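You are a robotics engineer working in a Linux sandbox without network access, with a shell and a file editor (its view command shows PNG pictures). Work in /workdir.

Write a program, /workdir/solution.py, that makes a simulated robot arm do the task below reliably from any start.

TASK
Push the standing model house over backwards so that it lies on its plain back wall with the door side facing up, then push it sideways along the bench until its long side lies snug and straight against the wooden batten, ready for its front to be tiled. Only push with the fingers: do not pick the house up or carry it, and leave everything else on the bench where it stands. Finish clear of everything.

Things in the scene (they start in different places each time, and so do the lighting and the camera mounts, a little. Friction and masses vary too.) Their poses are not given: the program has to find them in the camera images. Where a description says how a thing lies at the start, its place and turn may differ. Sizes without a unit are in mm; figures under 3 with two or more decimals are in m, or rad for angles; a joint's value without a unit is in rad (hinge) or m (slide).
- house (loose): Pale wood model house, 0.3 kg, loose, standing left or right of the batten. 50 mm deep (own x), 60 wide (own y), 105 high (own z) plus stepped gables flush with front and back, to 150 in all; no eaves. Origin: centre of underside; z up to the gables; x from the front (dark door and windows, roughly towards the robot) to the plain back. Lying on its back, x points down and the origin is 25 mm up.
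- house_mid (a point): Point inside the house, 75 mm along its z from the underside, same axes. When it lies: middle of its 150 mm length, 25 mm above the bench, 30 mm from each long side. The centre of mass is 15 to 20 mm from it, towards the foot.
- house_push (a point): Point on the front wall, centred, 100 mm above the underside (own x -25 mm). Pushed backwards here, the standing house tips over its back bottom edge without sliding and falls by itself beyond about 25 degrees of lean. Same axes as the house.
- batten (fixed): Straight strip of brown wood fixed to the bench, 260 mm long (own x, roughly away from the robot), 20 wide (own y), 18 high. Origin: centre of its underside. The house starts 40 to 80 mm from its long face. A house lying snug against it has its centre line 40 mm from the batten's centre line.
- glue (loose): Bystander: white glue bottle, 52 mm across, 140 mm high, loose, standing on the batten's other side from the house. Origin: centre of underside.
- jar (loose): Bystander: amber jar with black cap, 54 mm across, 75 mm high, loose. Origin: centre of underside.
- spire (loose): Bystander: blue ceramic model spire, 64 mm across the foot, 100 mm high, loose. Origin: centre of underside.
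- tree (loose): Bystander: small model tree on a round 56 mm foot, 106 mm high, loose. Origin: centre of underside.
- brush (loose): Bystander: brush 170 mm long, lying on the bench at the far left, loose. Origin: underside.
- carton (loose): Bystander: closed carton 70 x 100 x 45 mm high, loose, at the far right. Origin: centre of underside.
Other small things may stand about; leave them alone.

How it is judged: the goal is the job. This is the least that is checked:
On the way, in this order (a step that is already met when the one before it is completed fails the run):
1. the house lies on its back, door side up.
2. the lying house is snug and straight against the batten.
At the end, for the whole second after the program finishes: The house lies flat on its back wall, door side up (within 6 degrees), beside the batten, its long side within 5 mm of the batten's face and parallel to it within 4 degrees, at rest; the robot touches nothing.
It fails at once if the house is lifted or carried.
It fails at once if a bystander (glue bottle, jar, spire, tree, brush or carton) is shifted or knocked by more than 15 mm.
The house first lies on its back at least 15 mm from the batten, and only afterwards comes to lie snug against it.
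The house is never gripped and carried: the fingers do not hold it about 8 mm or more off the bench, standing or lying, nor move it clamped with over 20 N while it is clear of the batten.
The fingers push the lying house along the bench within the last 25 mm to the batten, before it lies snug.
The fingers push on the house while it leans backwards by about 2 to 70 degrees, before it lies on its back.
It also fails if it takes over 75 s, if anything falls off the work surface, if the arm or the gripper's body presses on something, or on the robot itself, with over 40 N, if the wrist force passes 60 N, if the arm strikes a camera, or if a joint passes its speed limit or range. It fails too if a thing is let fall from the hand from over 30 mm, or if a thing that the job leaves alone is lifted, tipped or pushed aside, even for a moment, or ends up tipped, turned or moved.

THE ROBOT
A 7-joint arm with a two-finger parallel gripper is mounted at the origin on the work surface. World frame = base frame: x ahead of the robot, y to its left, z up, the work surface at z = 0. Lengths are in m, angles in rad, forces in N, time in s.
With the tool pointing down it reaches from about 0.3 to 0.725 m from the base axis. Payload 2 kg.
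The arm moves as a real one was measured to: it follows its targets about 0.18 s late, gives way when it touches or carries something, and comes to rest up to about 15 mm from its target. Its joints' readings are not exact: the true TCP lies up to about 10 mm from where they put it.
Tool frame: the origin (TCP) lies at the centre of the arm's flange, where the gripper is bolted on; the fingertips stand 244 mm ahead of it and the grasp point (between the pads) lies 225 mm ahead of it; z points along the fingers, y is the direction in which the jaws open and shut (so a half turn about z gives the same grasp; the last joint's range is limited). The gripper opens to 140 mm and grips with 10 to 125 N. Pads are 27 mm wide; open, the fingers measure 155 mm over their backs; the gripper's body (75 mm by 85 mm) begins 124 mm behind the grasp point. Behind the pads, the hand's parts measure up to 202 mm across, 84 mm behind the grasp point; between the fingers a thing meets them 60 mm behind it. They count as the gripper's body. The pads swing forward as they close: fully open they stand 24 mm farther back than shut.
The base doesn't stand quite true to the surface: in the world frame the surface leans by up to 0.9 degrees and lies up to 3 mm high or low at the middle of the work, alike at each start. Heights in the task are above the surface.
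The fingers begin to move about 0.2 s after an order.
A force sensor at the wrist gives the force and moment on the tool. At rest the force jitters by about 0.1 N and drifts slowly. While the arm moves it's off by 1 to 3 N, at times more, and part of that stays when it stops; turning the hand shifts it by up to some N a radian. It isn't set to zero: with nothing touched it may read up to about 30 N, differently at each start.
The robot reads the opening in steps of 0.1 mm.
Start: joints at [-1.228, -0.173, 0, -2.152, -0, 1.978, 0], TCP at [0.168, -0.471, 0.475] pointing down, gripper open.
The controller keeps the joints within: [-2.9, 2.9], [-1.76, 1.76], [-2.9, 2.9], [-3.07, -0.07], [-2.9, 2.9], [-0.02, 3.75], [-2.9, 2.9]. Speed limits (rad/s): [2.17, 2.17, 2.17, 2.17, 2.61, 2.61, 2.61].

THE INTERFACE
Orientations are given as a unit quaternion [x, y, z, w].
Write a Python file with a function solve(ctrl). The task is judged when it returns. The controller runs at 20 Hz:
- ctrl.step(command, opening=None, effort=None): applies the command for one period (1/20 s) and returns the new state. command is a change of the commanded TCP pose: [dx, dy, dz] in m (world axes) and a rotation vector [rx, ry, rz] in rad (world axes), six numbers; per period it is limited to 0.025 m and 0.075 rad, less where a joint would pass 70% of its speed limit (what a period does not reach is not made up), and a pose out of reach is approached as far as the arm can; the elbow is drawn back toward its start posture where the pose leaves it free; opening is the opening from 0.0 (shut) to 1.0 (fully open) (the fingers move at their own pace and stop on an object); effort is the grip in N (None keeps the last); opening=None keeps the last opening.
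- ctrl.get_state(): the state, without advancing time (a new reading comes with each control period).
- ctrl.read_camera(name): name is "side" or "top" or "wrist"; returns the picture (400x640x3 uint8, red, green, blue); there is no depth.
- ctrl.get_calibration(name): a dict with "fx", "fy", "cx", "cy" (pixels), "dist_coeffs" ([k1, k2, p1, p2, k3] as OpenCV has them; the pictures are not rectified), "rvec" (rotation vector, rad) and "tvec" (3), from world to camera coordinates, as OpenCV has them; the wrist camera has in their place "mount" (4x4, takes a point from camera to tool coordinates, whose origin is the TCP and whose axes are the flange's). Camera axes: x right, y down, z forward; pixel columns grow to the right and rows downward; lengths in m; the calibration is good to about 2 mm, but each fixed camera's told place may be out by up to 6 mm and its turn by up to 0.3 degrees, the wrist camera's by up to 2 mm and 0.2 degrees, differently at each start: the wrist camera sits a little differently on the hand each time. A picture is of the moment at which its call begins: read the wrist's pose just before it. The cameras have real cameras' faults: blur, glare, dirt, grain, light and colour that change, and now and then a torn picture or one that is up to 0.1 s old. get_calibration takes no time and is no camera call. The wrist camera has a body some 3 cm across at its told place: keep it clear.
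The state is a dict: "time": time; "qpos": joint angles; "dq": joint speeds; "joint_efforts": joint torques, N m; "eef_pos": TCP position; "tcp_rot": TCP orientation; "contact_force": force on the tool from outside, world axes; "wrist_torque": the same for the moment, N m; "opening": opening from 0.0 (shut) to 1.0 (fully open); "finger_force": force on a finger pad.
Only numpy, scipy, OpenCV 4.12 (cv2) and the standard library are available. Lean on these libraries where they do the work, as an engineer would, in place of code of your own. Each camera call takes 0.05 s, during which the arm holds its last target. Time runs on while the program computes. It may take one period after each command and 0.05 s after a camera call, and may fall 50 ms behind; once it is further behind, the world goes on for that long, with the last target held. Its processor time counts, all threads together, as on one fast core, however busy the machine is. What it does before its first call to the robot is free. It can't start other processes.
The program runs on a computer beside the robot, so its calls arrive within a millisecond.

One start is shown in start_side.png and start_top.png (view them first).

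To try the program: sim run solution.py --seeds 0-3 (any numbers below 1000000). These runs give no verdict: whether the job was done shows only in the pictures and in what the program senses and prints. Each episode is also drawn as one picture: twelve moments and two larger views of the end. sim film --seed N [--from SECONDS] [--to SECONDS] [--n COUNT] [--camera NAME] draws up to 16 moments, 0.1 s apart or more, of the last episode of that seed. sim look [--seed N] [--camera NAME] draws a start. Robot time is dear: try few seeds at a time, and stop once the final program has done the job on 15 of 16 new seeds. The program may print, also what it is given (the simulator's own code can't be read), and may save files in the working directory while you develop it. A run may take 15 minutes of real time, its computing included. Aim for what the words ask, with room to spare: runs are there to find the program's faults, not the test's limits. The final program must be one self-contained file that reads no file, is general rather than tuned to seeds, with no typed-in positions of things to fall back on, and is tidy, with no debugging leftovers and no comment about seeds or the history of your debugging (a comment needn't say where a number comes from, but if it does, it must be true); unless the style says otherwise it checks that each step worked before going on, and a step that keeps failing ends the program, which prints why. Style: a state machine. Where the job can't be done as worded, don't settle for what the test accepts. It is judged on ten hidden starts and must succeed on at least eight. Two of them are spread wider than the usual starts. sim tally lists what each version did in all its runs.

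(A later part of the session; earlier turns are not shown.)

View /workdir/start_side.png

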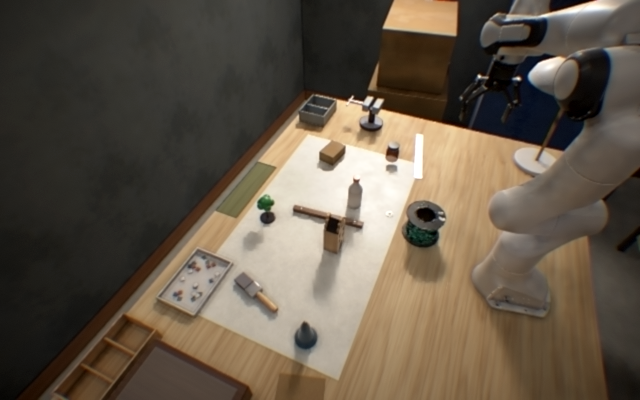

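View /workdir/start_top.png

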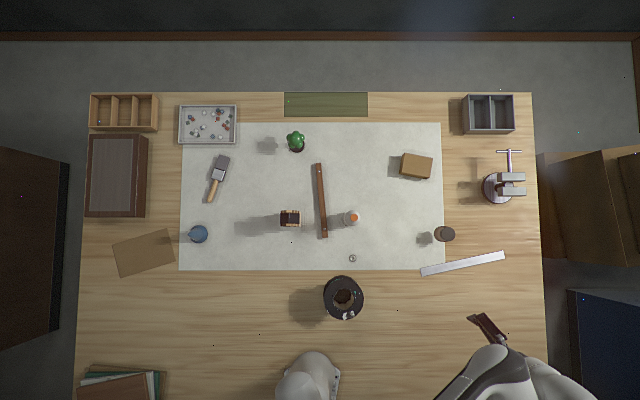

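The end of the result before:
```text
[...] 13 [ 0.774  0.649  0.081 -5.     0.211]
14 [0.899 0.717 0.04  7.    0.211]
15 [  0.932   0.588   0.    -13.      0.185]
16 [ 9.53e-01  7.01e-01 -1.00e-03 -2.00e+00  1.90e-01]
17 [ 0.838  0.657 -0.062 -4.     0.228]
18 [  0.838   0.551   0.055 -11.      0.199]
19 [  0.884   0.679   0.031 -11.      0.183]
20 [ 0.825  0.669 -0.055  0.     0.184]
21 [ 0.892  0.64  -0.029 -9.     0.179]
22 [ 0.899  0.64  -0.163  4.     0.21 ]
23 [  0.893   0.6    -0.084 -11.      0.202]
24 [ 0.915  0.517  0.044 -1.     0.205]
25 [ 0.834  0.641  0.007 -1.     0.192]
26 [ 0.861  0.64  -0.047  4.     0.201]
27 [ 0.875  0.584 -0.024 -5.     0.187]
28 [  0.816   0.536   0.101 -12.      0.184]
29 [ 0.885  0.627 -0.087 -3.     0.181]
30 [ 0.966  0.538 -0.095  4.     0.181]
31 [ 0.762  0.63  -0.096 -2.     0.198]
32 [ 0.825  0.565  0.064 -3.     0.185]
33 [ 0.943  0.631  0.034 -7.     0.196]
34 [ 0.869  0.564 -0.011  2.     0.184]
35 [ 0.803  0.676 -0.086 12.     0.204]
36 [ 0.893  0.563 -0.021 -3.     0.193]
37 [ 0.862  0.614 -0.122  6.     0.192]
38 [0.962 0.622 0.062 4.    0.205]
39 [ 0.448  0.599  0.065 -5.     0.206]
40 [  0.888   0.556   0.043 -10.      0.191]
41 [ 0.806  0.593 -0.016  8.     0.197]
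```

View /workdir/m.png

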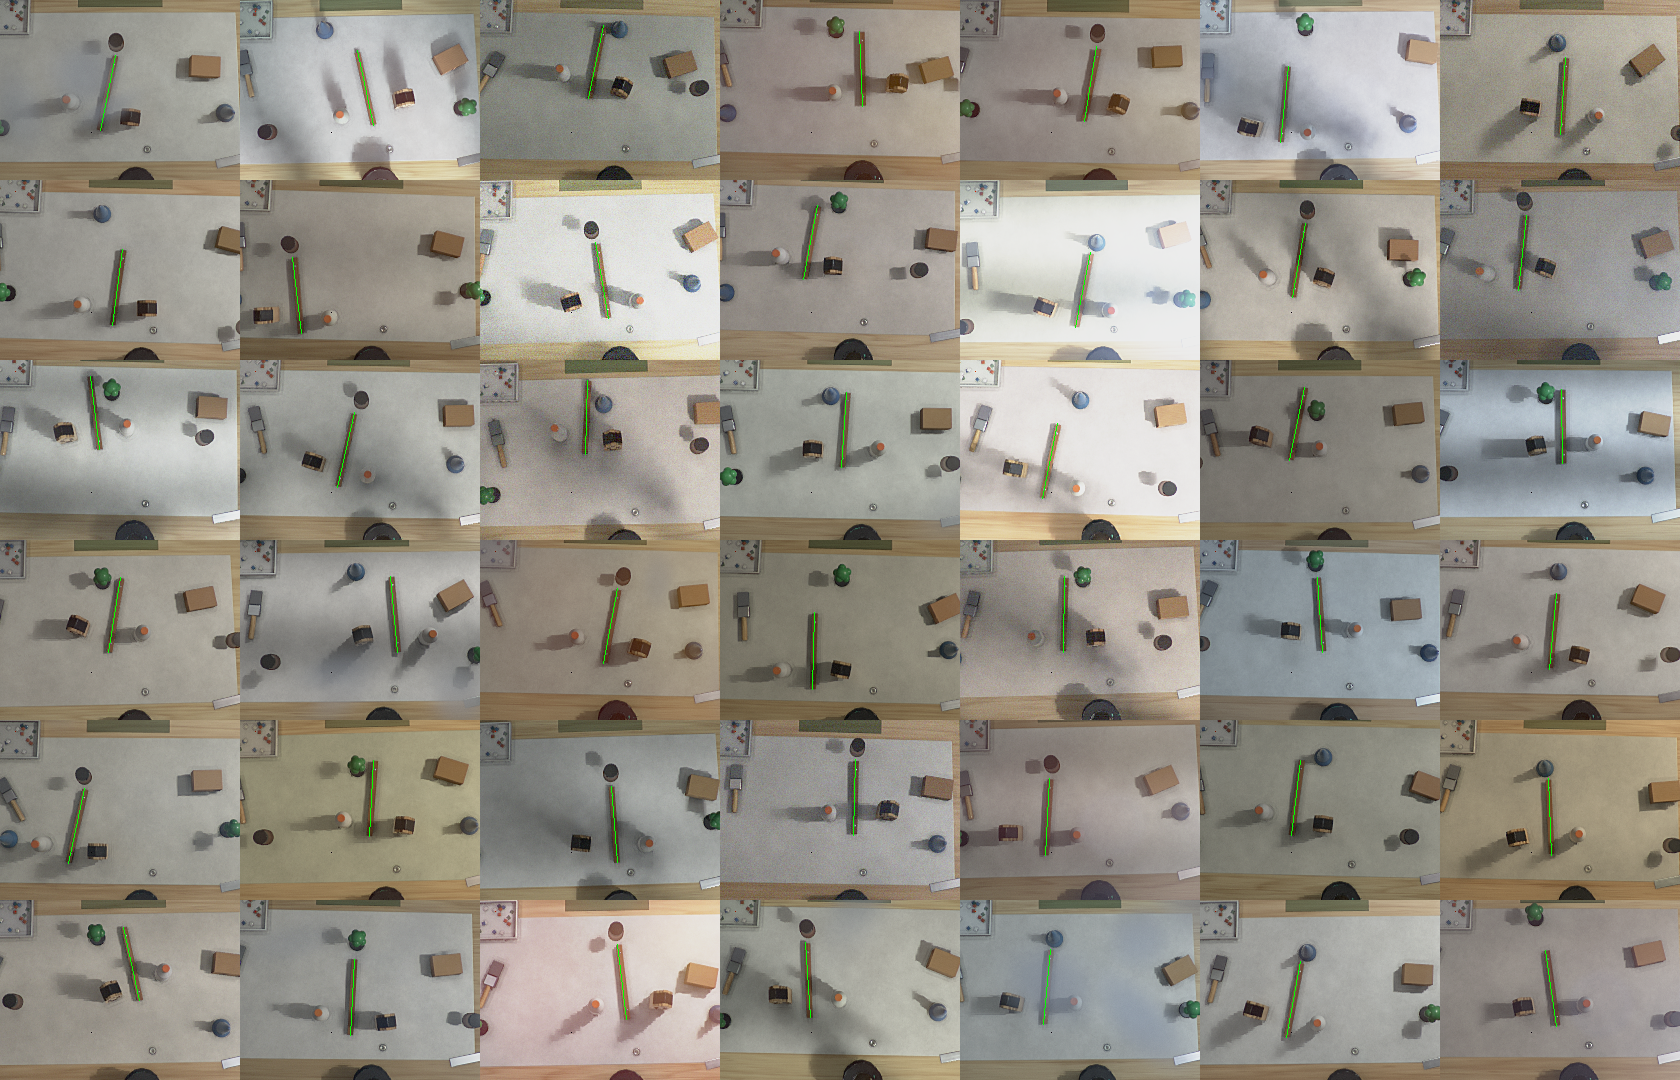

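```bash
cd /workdir; (sed '/^if __name__/,$d' b0.py; cat <<'E'
import pickle, os, glob
from scipy.spatial.transform import Rotation as R
def down(psi): return R.from_euler('z',psi)*R.from_euler('x',np.pi)
def solve(ctrl):
    np.set_printoptions(precision=4,suppress=True)
    cal={n:ctrl.get_calibration(n) for n in ('top','side','wrist')}
    s=ctrl.get_state(); P=[s['eef_pos'].copy(),R.from_quat(s['tcp_rot'])]
    shots=[]
    def shot(n):
        s=ctrl.get_state(); shots.append((n,s,ctrl.read_camera(n)))
    def move(p,r,op=None):
        d=p-P[0]; w=(r*P[1].inv()).as_rotvec()
        n=int(max(np.linalg.norm(d)/.25,np.linalg.norm(w)/.8,.4)*20*1.3)
        u=.5-.5*np.cos(np.linspace(0,np.pi,n+1))
        for k in np.diff(u): ctrl.step(np.r_[d*k,w*k],op)
        P[:]=p,r
        for i in range(16):
            s=ctrl.step(np.zeros(6))
            if i in(4,8,15): print(i,s['eef_pos']-p,(R.from_quat(s['tcp_rot'])*r.inv()).as_rotvec(),s['contact_force'])
        print(s['time'],s['qpos'])
    shot('top');shot('side')
    v,x,y,a=find_batten(shots[0][2],cal['top']); u=np.array([np.cos(a),np.sin(a),0]);c=np.array([x,y,0])
    move(c-.14*u+[0,0,.48],down(a)); shot('wrist')
    move(c+.02*u+[0,0,.48],down(a)); shot('wrist'); shot('side')
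    move(c+.02*u+[0,0,.48],down(a),0.);shot('wrist'); shot('side')
    move(c-.0*u+[0,0,.48],down(a+np.pi/2),1.); shot('wrist'); shot('side')
    pickle.dump((cal,shots),open(f'd/a_{x:.3f}.pkl','wb'))
E
) > probe.py; sim run probe.py --seeds 16; sim run probe.py --seeds 3; ls d/*.pkl
cat > sh.py <<'E'
import pickle,sys,cv2,numpy as np
o=[]
for f in sys.argv[1:]:
    cal,shots=pickle.load(open(f,'rb')); o+=[im[...,::-1] for n,s,im in shots if n!='top']
while len(o)%3:o.append(o[0]*0)
cv2.imwrite('m.png',np.vstack([np.hstack(o[i:i+3]) for i in range(0,len(o),3)]))
E
python3 sh.py d/a_*.pkl
```

View /workdir/m.png

```text
seed 16: ran (12.18 s, 0.08 s of it while the program computed)
  peaks (forces smoothed over 0.04 s; joint_speed as a share of its limit): {'wrist_N': 1.82, 'joint_speed': 0.59}
  printed:
    4 [-0.0053  0.     -0.0017] [ 0.0144 -0.0104  0.0086] [ 7.2807 -1.4055  6.9895]
    8 [-0.0048 -0.0007 -0.0012] [ 0.0143 -0.0099  0.0072] [ 7.0102 -1.313   7.0615]
    15 [-0.0047 -0.0005 -0.0012] [ 0.0134 -0.0097  0.0073] [ 7.1061 -1.3384  6.9235]
    4.2833 [-0.272   0.0213  0.3146 -1.9218  0.007   1.9522  0.085 ]
    4 [-0.0112 -0.0023 -0.008 ] [ 0.0189 -0.      0.0122] [ 7.485  -1.7742  6.3496]
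    8 [-0.0082 -0.0013 -0.0022] [ 0.012  -0.0031  0.011 ] [ 6.9352 -1.1062  7.093 ]
    15 [-0.0077 -0.0007  0.0001] [-0.0018 -0.0048  0.0088] [ 6.9742 -1.2779  6.7397]
    5.9333 [-0.0862  0.5866  0.1654 -1.1114 -0.094   1.6958  0.1068]
    4 [-0.007  -0.0006 -0.0008] [-0.0141 -0.0045  0.0011] [ 6.9675 -1.4492  6.796 ]
    8 [-0.007  -0.0005 -0.0008] [-0.0141 -0.0044 -0.0012] [ 6.8901 -1.3096  7.1478]
    15 [-0.0069 -0.0003 -0.0009] [-0.0141 -0.0043 -0.0045] [ 7.1302 -1.3734  6.9423]
    7.3333 [-0.0404  0.5876  0.0983 -1.107  -0.0693  1.6958  0.1068]
    4 [ 0.0028  0.0031 -0.0001] [ 0.0111  0.0067 -0.0306] [ 6.3808 -0.2866  6.6334]
    8 [ 0.0026  0.0021 -0.0002] [ 0.01    0.0066 -0.0264] [6.571  0.13   6.7395]
    15 [ 0.0027  0.001  -0.0004] [ 0.0026  0.0062 -0.0244] [ 6.576  -0.118   7.0788]
    10.7833 [-0.0652  0.5439  0.1317 -1.1758 -0.0656  1.7095 -1.4369]
seed 16 drawn, picture: /workdir/pics/film_2_16.png
1 run
seed 3: ran (11.43 s, 0.08 s of it while the program computed)
  peaks (forces smoothed over 0.04 s; joint_speed as a share of its limit): {'wrist_N': 1.55, 'joint_speed': 0.52}
  printed:
    4 [-0.0048  0.0044 -0.0013] [ 0.0064 -0.0017 -0.0308] [ 4.9981 -0.0787 -0.0419]
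    8 [-0.0048  0.003  -0.0009] [ 0.0069 -0.0026 -0.0298] [ 5.0756 -0.2691  0.1534]
    15 [-0.0049  0.0028 -0.0005] [ 0.0077 -0.0032 -0.026 ] [ 4.8474 -0.2905  0.0513]
    3.5333 [-0.4749 -0.1645  0.265  -2.1244  0.0553  1.9667 -0.261 ]
    4 [-0.0071  0.0007 -0.0064] [ 0.0192 -0.0106  0.0148] [ 5.0993  0.2653 -0.4821]
    8 [-0.0043 -0.0002 -0.0034] [ 0.0157 -0.009   0.0131] [ 4.7778  0.4358 -0.0932]
    15 [-0.0038  0.0002 -0.0014] [ 0.0076 -0.0085  0.012 ] [ 4.8512 -0.0255 -0.2837]
    5.1833 [-0.2819  0.3423  0.1717 -1.4919 -0.0505  1.8368 -0.1715]
    4 [-0.0033  0.0001 -0.0019] [-0.006  -0.0062  0.009 ] [4.8392 0.1315 0.2396]
    8 [-0.0032  0.0001 -0.0019] [-0.009  -0.0058  0.0083] [ 4.6375 -0.0374  0.2075]
    15 [-0.0031  0.     -0.002 ] [-0.0136 -0.0052  0.0073] [4.7987 0.2177 0.4003]
    6.5833 [-0.2259  0.3423  0.1073 -1.4897 -0.0505  1.8368 -0.1715]
    4 [ 0.0089  0.0017 -0.0006] [-0.009   0.001  -0.0272] [ 4.5747 -0.6651  0.2607]
    8 [ 0.0087  0.0015 -0.0007] [-0.0092  0.0013 -0.0232] [ 4.7595 -0.4428  0.0669]
    15 [ 0.0085 -0.0002 -0.0008] [-0.0115  0.0019 -0.0223] [ 4.6889 -0.2234  0.0066]
    10.0333 [-0.2417  0.3163  0.1196 -1.5234 -0.0505  1.8367 -1.7155]
seed 3 drawn, picture: /workdir/pics/film_3_3.png
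1 run
d/a_0.641.pkl
d/a_0.710.pkl
d/probe.pkl
```

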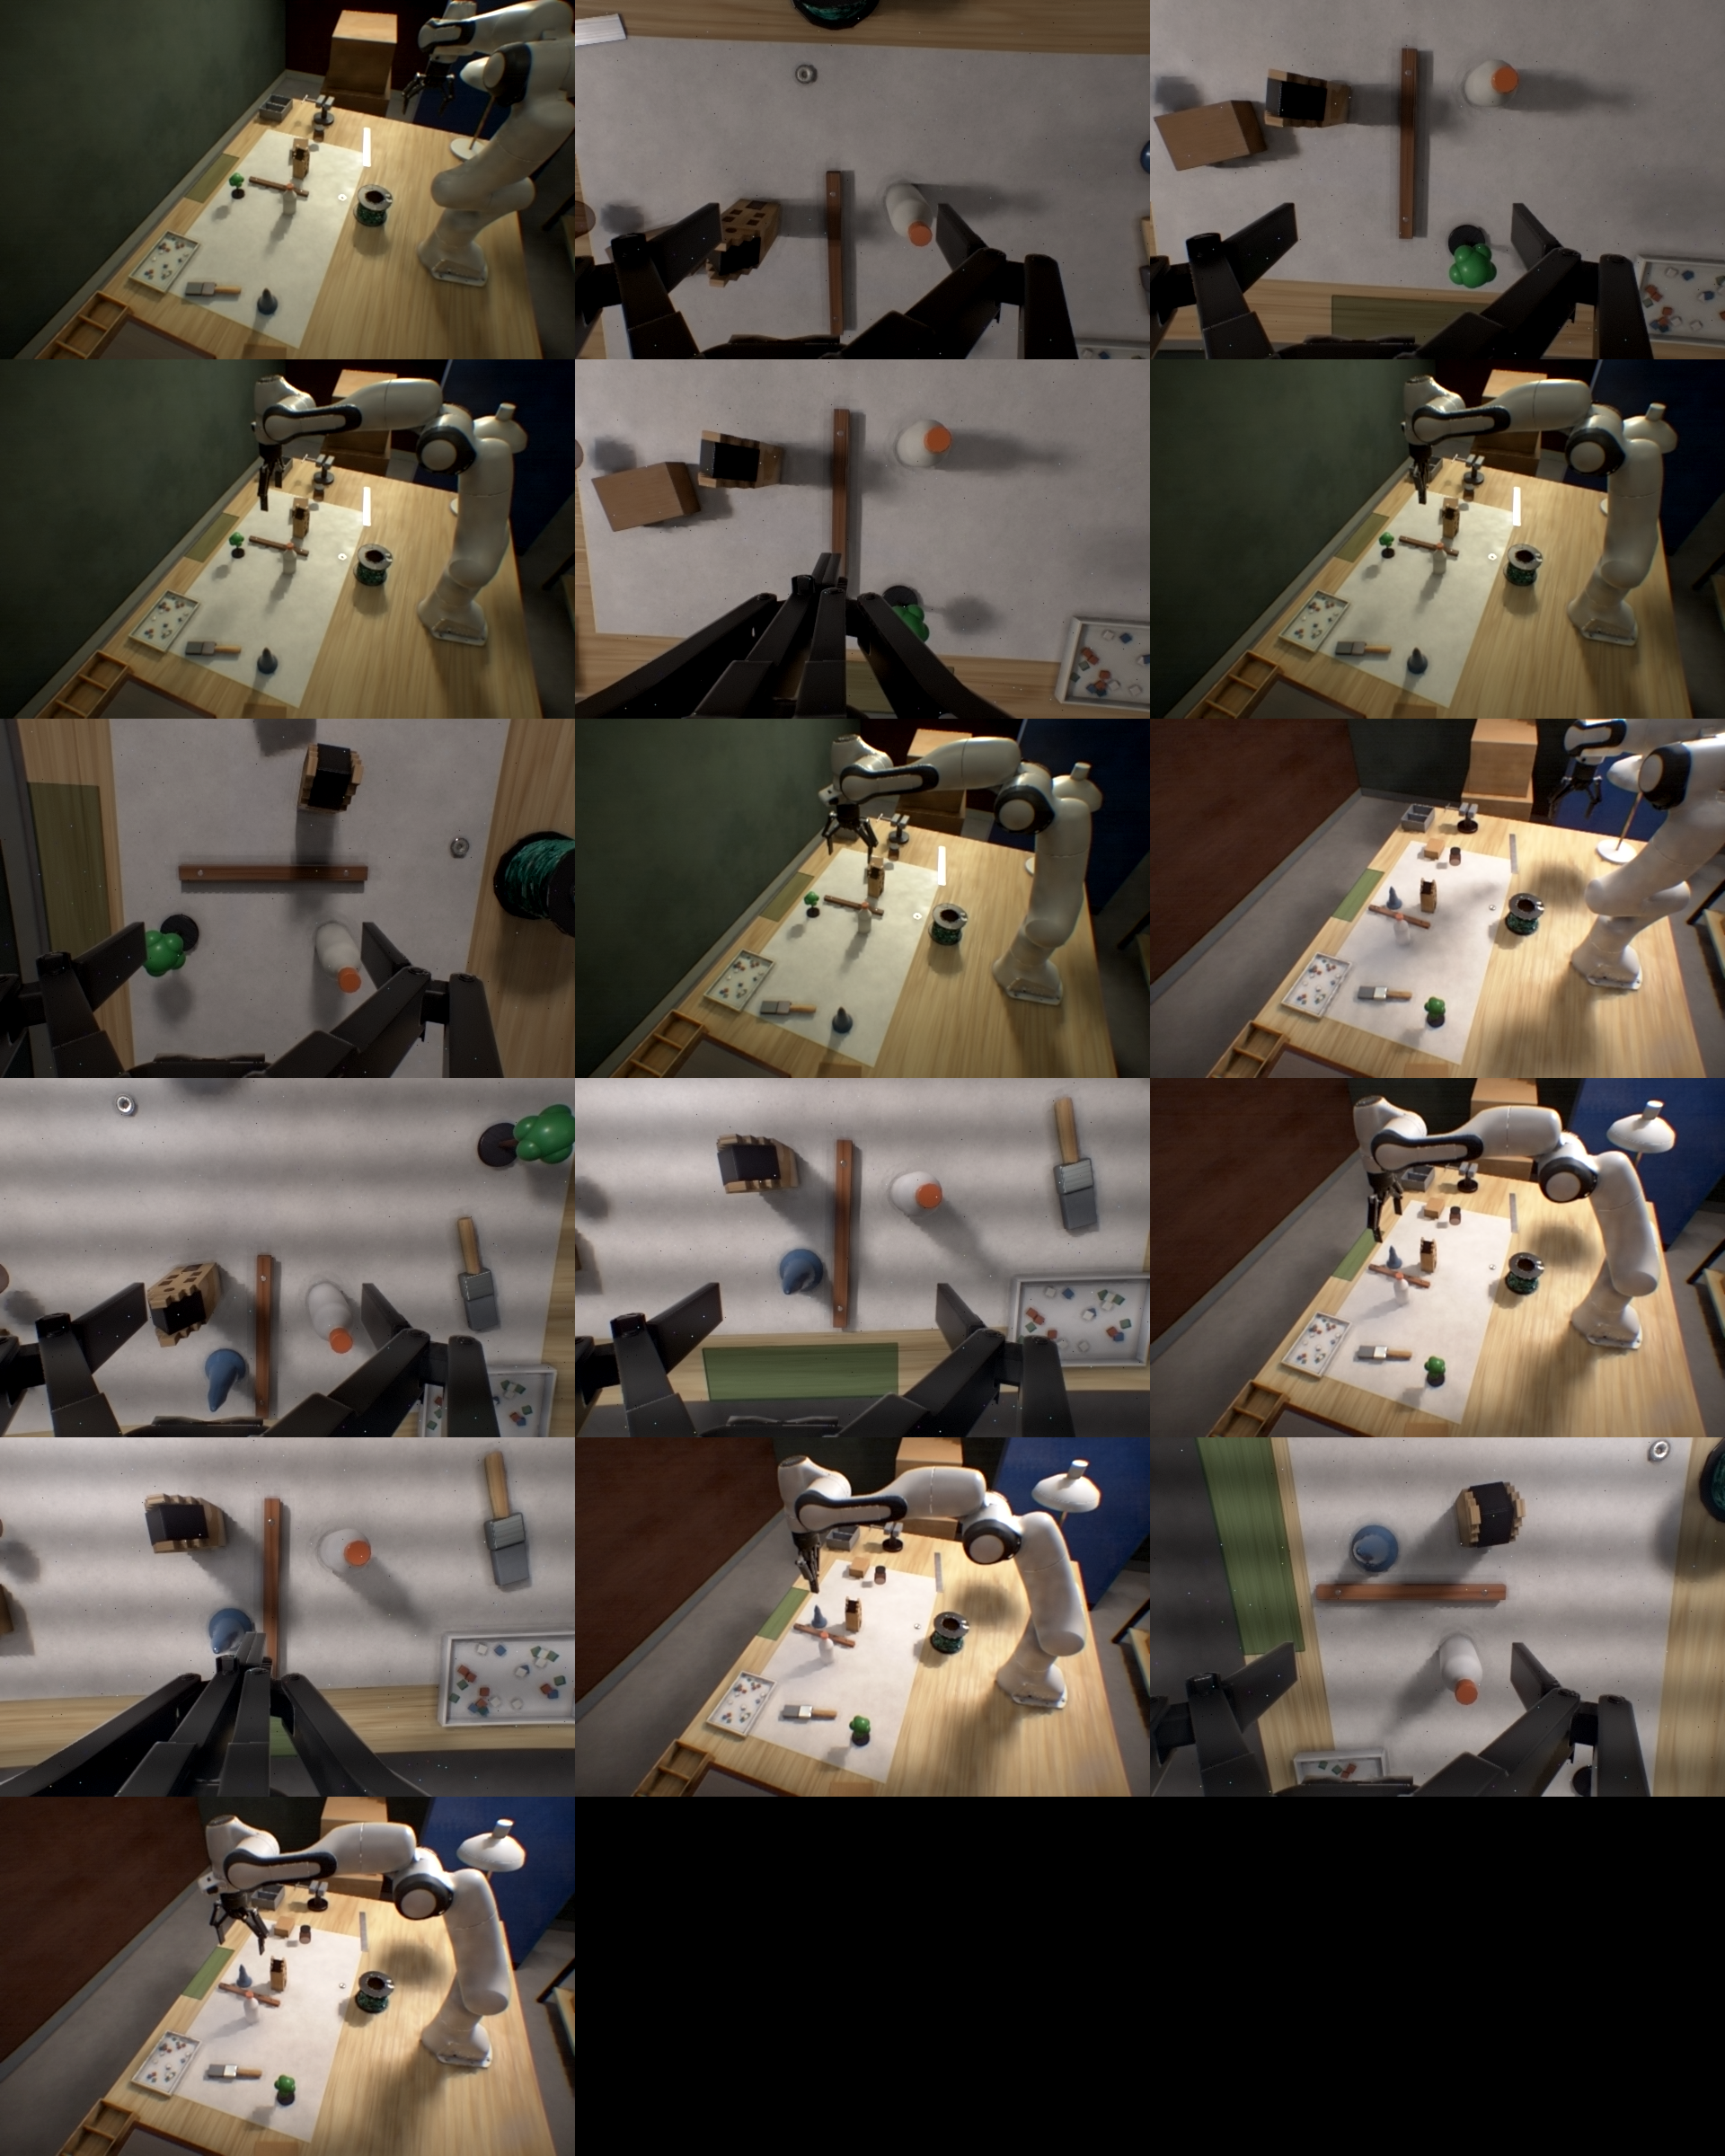

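```bash
cd /workdir; python3 -c "
import pickle,cv2,numpy as np
o=[]
for f,cs in (('d/a_0.710.pkl',[(2,205,250),(3,205,95),(7,378,85)]),('d/a_0.641.pkl',[(2,190,265),(3,175,105),(7,368,68)])):
    cal,sh=pickle.load(open(f,'rb'))
    o.append(np.hstack([cv2.resize(cv2.convertScaleAbs(sh[i][2][v-62:v+62,u-62:u+62,::-1],alpha=1.6),None,fx=5,fy=5,interpolation=cv2.INTER_CUBIC) for i,u,v in cs]))
cv2.imwrite('m.png',np.vstack(o))"
```

View /workdir/m.png

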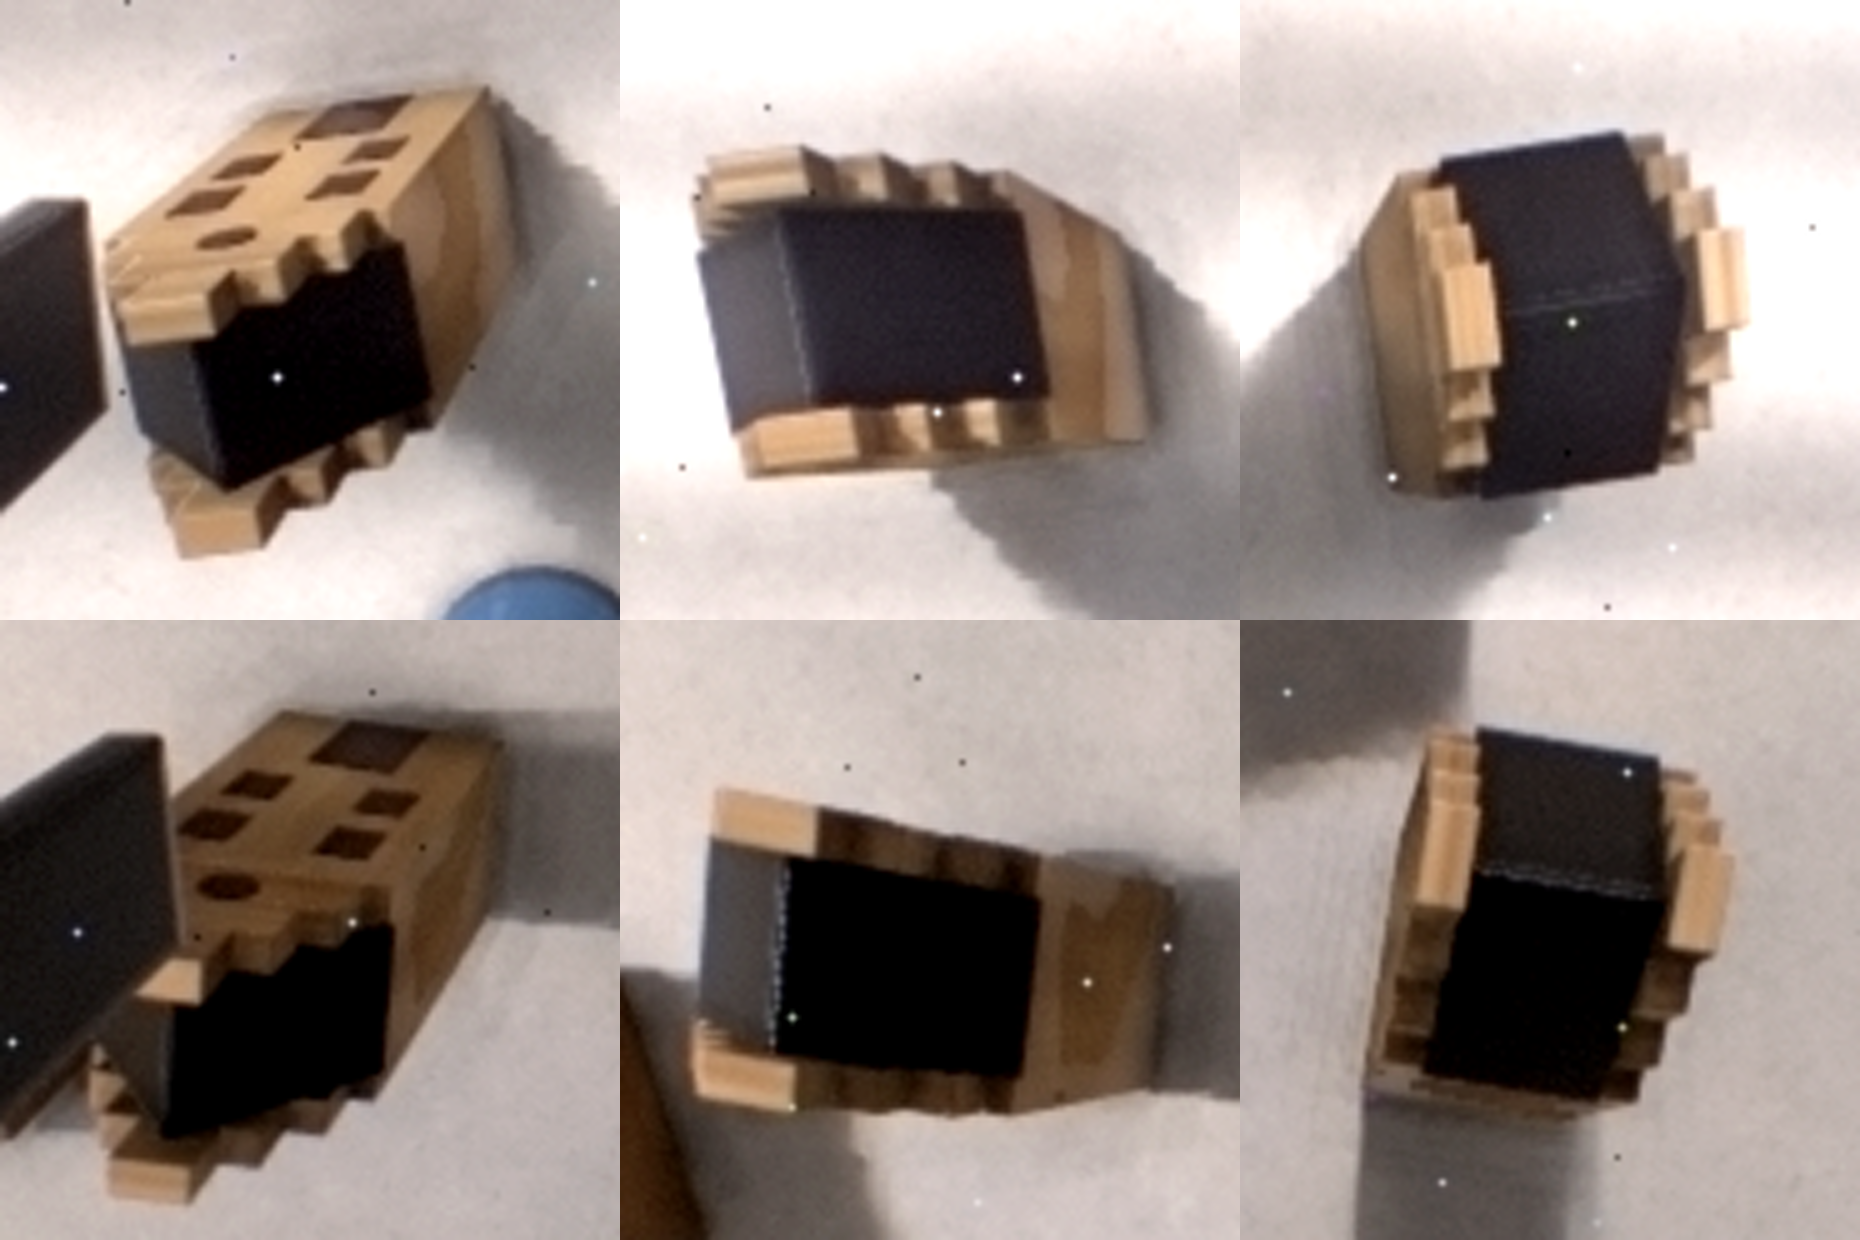

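```bash
cd /workdir; cat > p1.py <<'E'
"""Tip the model house onto its back, then push it snug against the batten.

The top camera gives a rough layout, the wrist camera gives the poses that the
pushes are planned from.  If the house would land on a bystander or too near
the batten, it is first slid, still standing, to a place where it has room.

Poses on the bench are arrays (x, y, yaw, bench height); units are m, rad, N.
"""
from collections import deque

import cv2
import numpy as np
from scipy.spatial import ConvexHull
from scipy.spatial.transform import Rotation, Slerp

MM = 0.001
DEG = np.pi / 180
UP = np.array([0.0, 0.0, 1.0])

HALF_DEPTH, HALF_WIDTH = 25 * MM, 30 * MM                 # house
WALL_HEIGHT, HOUSE_HEIGHT = 105 * MM, 150 * MM
BATTEN_HALF_LENGTH, BATTEN_HALF_WIDTH, BATTEN_HEIGHT = 130 * MM, 10 * MM, 18 * MM


class StepFailed(Exception):
    """A step did not work; the message says why."""


# ------------------------------------------------------------------ geometry

def heading(yaw):
    return np.array([np.cos(yaw), np.sin(yaw), 0.0])


def to_world(pose, points):
    """Points given in the frame of a pose, in world coordinates."""
    return Rotation.from_rotvec(pose[2] * UP).apply(points) + pose[[0, 1, 3]]


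def to_local(pose, points):
    return Rotation.from_rotvec(-pose[2] * UP).apply(points - pose[[0, 1, 3]])


def offset(pose, ahead, left=0.0, turn=0.0):
    """The pose moved along its own axes, then turned."""
    x, y, z = to_world(pose, [ahead, left, 0.0])
    return np.array([x, y, pose[2] + turn, z])


def box(xs, ys, zs=(0.0,)):
    """All combinations of the given coordinates, as an array of points."""
    return np.stack(np.meshgrid(xs, ys, zs, indexing="ij"), -1).reshape(-1, 3)


class Model:
    """A rigid thing: convex solids, and points sampled along its edges."""

    def __init__(self, solids, polylines):
        self.solids = solids
        self.planes = [ConvexHull(solid).equations for solid in solids]
        points, tangents = [], []
        for line in polylines:
            for a, b in zip(line[:-1], line[1:]):
                length = np.linalg.norm(b - a)
                count = int(np.clip(length / (3 * MM), 2, 30))
                points += [a + (b - a) * (i + 0.5) / count for i in range(count)]
                tangents += [(b - a) / length] * count
        self.points, self.tangents = np.array(points), np.array(tangents)

    def visible_from(self, eye):
        """Which edge points the model's own solids do not hide from the eye."""
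        visible = np.ones(len(self.points), bool)
        for planes in self.planes:
            outside = self.points @ planes[:, :3].T + planes[:, 3] + 0.1 * MM
            rate = (eye - self.points) @ planes[:, :3].T + 1e-12
            crossing = -outside / rate
            enter = np.where(rate < 0, crossing, 0.0).max(1)
            leave = np.where(rate > 0, crossing, 1.0).min(1)
            visible &= leave <= np.maximum(enter, 0.0)
        return visible


def house_model(lying):
    """The house; lying, its frame sits under the foot and x runs to the gables."""
    steps = [(24, 105, 120), (16, 120, 135), (8, 135, 150)]   # half width, from z, to z
    solids = [box((-25, 25), (-30, 30), (0, 105)),
              np.vstack([box((-17, 17), (-30, 30), (105,)), box((-17, 17), (0,), (135,))])]
    lines = []
    for end in (-1, 1):
        solids += [box((17 * end, 25 * end), (-w, w), (z0, z1)) for w, z0, z1 in steps]
        half = [(30, 0), (30, 105)] + [(w, z) for w, z0, z1 in steps for z in (z0, z1)]
        profile = half + [(-y, z) for y, z in reversed(half)] + half[:1]
        lines.append([(25 * end, y, z) for y, z in profile])
        lines.append([(17 * end, -30, 105), (17 * end, 0, 135), (17 * end, 30, 105)])
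        lines += [[(-25, 30 * end, z), (25, 30 * end, z)] for z in (0, 105)]
        lines += [[(17 * end, y, 150), (25 * end, y, 150)] for y in (-8, 8)]
    openings = [(0, 11, 2, 36)] + [(y, 6, z, z + 14) for y in (-15, 15) for z in (47, 75)]
    for y, w, z0, z1 in openings:                              # door and windows
        lines.append([(-25, y - w, z0), (-25, y + w, z0), (-25, y + w, z1),
                      (-25, y - w, z1), (-25, y - w, z0)])

    def place(points):
        x, y, z = np.array(points, float).T * MM
        return np.column_stack([z, y, HALF_DEPTH - x] if lying else [x, y, z])

    return Model([place(s) for s in solids], [place(line) for line in lines])


def batten_model():
    a, b, h = BATTEN_HALF_LENGTH, BATTEN_HALF_WIDTH, BATTEN_HEIGHT
    rim = np.array([(-a, -b, 0), (a, -b, 0), (a, b, 0), (-a, b, 0), (-a, -b, 0)])
    return Model([box((-a, a), (-b, b), (0, h))], [rim, rim + h * UP])


STANDING, LYING, BATTEN = house_model(False), house_model(True), batten_model()


# ---------------------------------------------------------------- perception

# Where the open fingers appear in the wrist picture (pixels), with a margin.
FINGER_PIXELS = np.array([(0, 275), (35, 250), (85, 250), (160, 215), (178, 225), (178, 280),
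                          (125, 335), (165, 365), (290, 365), (395, 310), (390, 218),
                          (425, 218), (470, 265), (545, 275), (600, 400), (0, 400)], np.int32)


class View:
    """An undistorted picture together with the pose of the camera that took it."""

    BINS = 12

    def __init__(self, picture, calibration, rotation, eye, blocked=None):
        """rotation takes camera axes to world axes; eye is the camera's place."""
        c = calibration
        matrix = np.array([[c["fx"], 0, c["cx"]], [0, c["fy"], c["cy"]], [0, 0, 1]])
        size = picture.shape[1::-1]
        maps = cv2.initUndistortRectifyMap(matrix, c["dist_coeffs"], None, matrix, size, cv2.CV_32FC1)
        self.picture = cv2.remap(cv2.medianBlur(picture, 3), *maps, cv2.INTER_LINEAR,
                                 borderMode=cv2.BORDER_REPLICATE).astype(np.float32)
        self.usable = np.ones(picture.shape[:2], np.uint8)
        if blocked is not None:
            cv2.fillPoly(self.usable, [blocked], 0)
        self.eye, self.projection = eye, matrix @ rotation.T
        self._edges = {}

    def project(self, points):
        p = (points - self.eye) @ self.projection.T
        return (p[..., :2] / p[..., 2:]).astype(np.float32)

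    def sample(self, image, points):
        """Values of an image at a 2-D array of world points; 0 outside the picture."""
        return cv2.remap(image, self.project(points), None, cv2.INTER_LINEAR)

    def edges(self, blur):
        """Edge strength, about 0 to 1, for each of BINS directions of the edge's normal."""
        if blur not in self._edges:
            image = cv2.GaussianBlur(self.picture, (0, 0), blur) / np.median(self.picture)
            image = cv2.transform(image, np.array([[0.33, 0.33, 0.33], [1.5, 0, -1.5], [0.7, -1.4, 0.7]]))
            gx = cv2.Sobel(image, -1, 1, 0, scale=blur / 8)
            gy = cv2.Sobel(image, -1, 0, 1, scale=blur / 8)
            total = np.ones((1, 3))
            xx, yy, xy = (cv2.transform(g, total) for g in (gx * gx, gy * gy, gx * gy))
            size = np.sqrt(xx + yy) + 1e-6
            weight = self.usable / (size * (size + 0.04))
            cos2, sin2 = (xx - yy) * weight, 2 * xy * weight
            angles = 2 * np.pi * np.arange(self.BINS) / self.BINS
            self._edges[blur] = [cv2.addWeighted(cos2, np.cos(a), sin2, np.sin(a), 0) for a in angles]
        return self._edges[blur]


def edge_scores(view, model, pose, changes, blur):
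    """How well the model's edges meet the picture's, for each small change of pose."""
    points = to_world(pose, model.points)
    tangents = to_world(pose, model.points + MM * model.tangents)
    along = view.project(tangents) - view.project(points)
    length = np.linalg.norm(along, axis=1)
    keep = model.visible_from(to_local(pose, view.eye))
    keep &= view.sample(view.usable, points[None])[0] > 0
    if keep.sum() < 30:
        return np.zeros(len(changes))
    normal = np.arctan2(along[:, 0], -along[:, 1])[keep]
    bins = np.round(normal / np.pi * view.BINS).astype(int) % view.BINS
    weights = length[keep] / length[keep].sum()
    x, y, z = model.points[keep].T
    poses = pose + changes
    cos, sin = np.cos(poses[:, 2:3]), np.sin(poses[:, 2:3])
    moved = np.stack([poses[:, 0:1] + cos * x - sin * y,
                      poses[:, 1:2] + sin * x + cos * y, poses[:, 3:4] + z], -1)
    return sum(view.sample(view.edges(blur)[b], moved[:, bins == b]) @ weights[bins == b]
               for b in np.unique(bins))


def fit(view, model, guess, reach, turn, height=0.0):
    """Best pose and its score, within reach, turn and height of the guess."""
    def grid(*axes):
        return np.stack(np.meshgrid(*axes), -1).reshape(-1, 4)

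    def span(half, step):
        return np.linspace(-half, half, 2 * int(np.ceil(half / step)) + 1)

    def refine(pose):
        for blur, scale in ((1.6, 1.0), (1.6, 1.0), (0.8, 0.5), (0.8, 0.25), (0.8, 0.12)):
            s = scale * np.arange(-2, 3)
            changes = grid(1.5 * MM * s, 1.5 * MM * s, turn_step / 3 * s, 3 * MM * s if height else [0])
            scores = edge_scores(view, model, pose, changes, blur)
            pose = pose + changes[scores.argmax()]
        return pose, scores.max()

    turn_step = 5 * MM / np.abs(model.points[:, :2]).max()
    starts = []
    for change in grid([0], [0], span(turn, min(turn_step, 5 * DEG)), span(height, 10 * MM)):
        changes = grid(span(reach, 3 * MM), span(reach, 3 * MM), [0], [0])
        scores = edge_scores(view, model, guess + change, changes, 1.6)
        starts.append((scores.max(), guess + change + changes[scores.argmax()]))
    starts.sort(key=lambda start: -start[0])
    return max((refine(pose) for _, pose in starts[:3]), key=lambda result: result[1])


def bench_grid(pose, half_size, cell, height=0.0):
    """A square of world points about a pose: rows along its x, columns along its y."""
    ticks = np.arange(-half_size, half_size, cell)
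    return to_world(pose, box(ticks, ticks, (height,))).reshape(len(ticks), len(ticks), 3)


def spot_batten(view):
    """Rough pose of the batten: the best long, narrow, red-brown ridge within reach."""
    cell = 2.5 * MM
    red, green, blue = cv2.split(np.log(view.picture + 8))
    brown = 1.5 * red - green - blue
    best = (0.0, None)
    for yaw in np.arange(-40, 41, 1.5) * DEG:
        points = bench_grid(np.array([0.6, 0.0, yaw, 0.0]), 0.36, cell, BATTEN_HEIGHT)
        strip = cv2.blur(view.sample(brown, points), (5, 3))
        flanks = np.maximum(np.roll(strip, 9, 1), np.roll(strip, -9, 1))
        ridge = cv2.blur(np.sqrt(np.maximum(strip - flanks, 0)), (1, int(2 * BATTEN_HALF_LENGTH / cell)),
                         borderType=cv2.BORDER_CONSTANT)
        _, score, _, (column, row) = cv2.minMaxLoc(ridge)
        if score > best[0]:
            best = (score, np.array([*points[row, column, :2], yaw, 0.0]))
    if best[0] < 0.25:
        raise StepFailed("the top camera does not show the batten")
    return best[1]


def spot_houses(view, batten):
    """Rough poses, likeliest first, of dark roofs with wood about them beside the batten."""
    cell = 2.5 * MM
    points = bench_grid(batten, 0.25, cell, 0.12)
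    local = np.abs(to_local(batten, points.reshape(-1, 3))).reshape(points.shape)
    colour = np.log(view.sample(view.picture, points) + 8)
    colour -= np.median(colour, (0, 1))
    dark, wood = -colour.mean(2), colour[..., 0] - colour[..., 2]
    score = cv2.blur(dark, (20, 14)) + cv2.blur(wood, (24, 24)) - cv2.blur(dark, (45, 45))
    score[(local[..., 0] > 0.16) | (local[..., 1] < 0.055) | (local[..., 1] > 0.16)] = -1
    found = []
    for _ in range(3):
        _, _, _, (column, row) = cv2.minMaxLoc(score)
        cv2.circle(score, (column, row), 24, -1, -1)
        guess = np.array([*points[row, column, :2], batten[2], batten[3]])
        found.append(fit(view, STANDING, guess, 9 * MM, 30 * DEG))
    return [pose for pose, _ in sorted(found, key=lambda result: -result[1])]
E
cat > dev.py <<'E'
import pickle,cv2,numpy as np
from scipy.spatial.transform import Rotation
def mkview(S,cal,n,s,im):
    c=cal[n]
    if n=='wrist':
        Rt=Rotation.from_quat(s['tcp_rot']).as_matrix();return S.View(im,c,Rt@c['mount'][:3,:3],s['eef_pos']+Rt@c['mount'][:3,3],S.FINGER_PIXELS)
    Rm=cv2.Rodrigues(c['rvec'])[0];return S.View(im,c,Rm.T,-Rm.T@c['tvec'])
def overlay(S,v,items,k=4,c=None,half=70,gain=1.3):
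    im=cv2.resize(np.clip(v.picture[...,::-1]*gain,0,255).astype('u1'),None,fx=k,fy=k,interpolation=cv2.INTER_CUBIC)
    for m,p in items:
        vis=m.visible_from(S.to_local(p,v.eye));uv=v.project(S.to_world(p,m.points[vis]))
        for q in uv: cv2.circle(im,tuple(np.round((q+.5)*k-.5).astype(int)),1,(0,255,0),-1)
    if half is None: return im
    c=(uv.mean(0) if c is None else c)*k
    return cv2.getRectSubPix(im,(2*half*k,2*half*k),(float(c[0]),float(c[1])))
def tile(o,n,f='m.png'):
    o=list(o)
    while len(o)%n:o.append(o[0]*0)
    cv2.imwrite(f,np.vstack([np.hstack(o[i:i+n]) for i in range(0,len(o),n)]))
E
cat > t1.py <<'E'
import p1 as S,time
from dev import *
np.set_printoptions(precision=4,suppress=True)
o=[]
for f in ('d/a_0.710.pkl','d/a_0.641.pkl'):
    cal,sh=pickle.load(open(f,'rb'));t=time.time()
    v=mkview(S,cal,*sh[0]);b=S.spot_batten(v);b,sc=S.fit(v,S.BATTEN,b,.009,.03);hs=S.spot_houses(v,b);print('top',b,sc,hs,time.time()-t)
    for i in (2,3,7):
        t=time.time();v=mkview(S,cal,*sh[i]);bw,sb=S.fit(v,S.BATTEN,b,.027,.05,.01);h=hs[0]+(bw-b);h,s=S.fit(v,S.STANDING,h,.018,.35)
        print(i,bw,sb,h,s,time.time()-t);o.append(overlay(S,v,[(S.BATTEN,bw),(S.STANDING,h)],5,half=62))
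tile(o,3)
E
python3 t1.py
```

View /workdir/m.png

```text
top [ 0.7069  0.0171 -0.0666  0.    ] 0.7283231 [array([ 0.6174, -0.0723,  0.0663,  0.    ]), array([ 0.8685, -0.1615, -0.409 ,  0.    ]), array([ 0.867 ,  0.0505, -0.3879,  0.    ])] 1.1336474418640137
2 [ 0.7245  0.0086 -0.0747 -0.0097] 0.59252965 [ 0.6341 -0.0834  0.0793 -0.0097] 0.4115645 0.338977575302124
3 [ 0.7249  0.0088 -0.0794  0.0045] 0.6128379 [ 0.6282 -0.0779  0.0807  0.0045] 0.44823688 0.29533863067626953
7 [ 0.7217  0.0096 -0.0771  0.0049] 0.6428523 [ 0.6245 -0.077   0.0702  0.0049] 0.44268894 0.4117002487182617
top [ 0.6415 -0.0974  0.0274  0.    ] 0.77341986 [array([ 0.5832, -0.2126, -0.0705,  0.    ]), array([ 0.7692, -0.0036,  0.0207,  0.    ]), array([ 0.6286, -0.2648, -0.5533,  0.    ])] 0.7716264724731445
2 [ 0.6511 -0.1098  0.0257 -0.0205] 0.6178154 [ 0.5974 -0.2289 -0.1283 -0.0205] 0.34046984 0.27237772941589355
3 [ 0.6468 -0.1079  0.0225  0.0023] 0.59989935 [ 0.5879 -0.2208 -0.1459  0.0023] 0.62378997 0.3190803527832031
7 [ 0.6455 -0.1068  0.0216  0.0015] 0.635295 [ 0.5862 -0.221  -0.1263  0.0015] 0.54303265 0.3032379150390625
```

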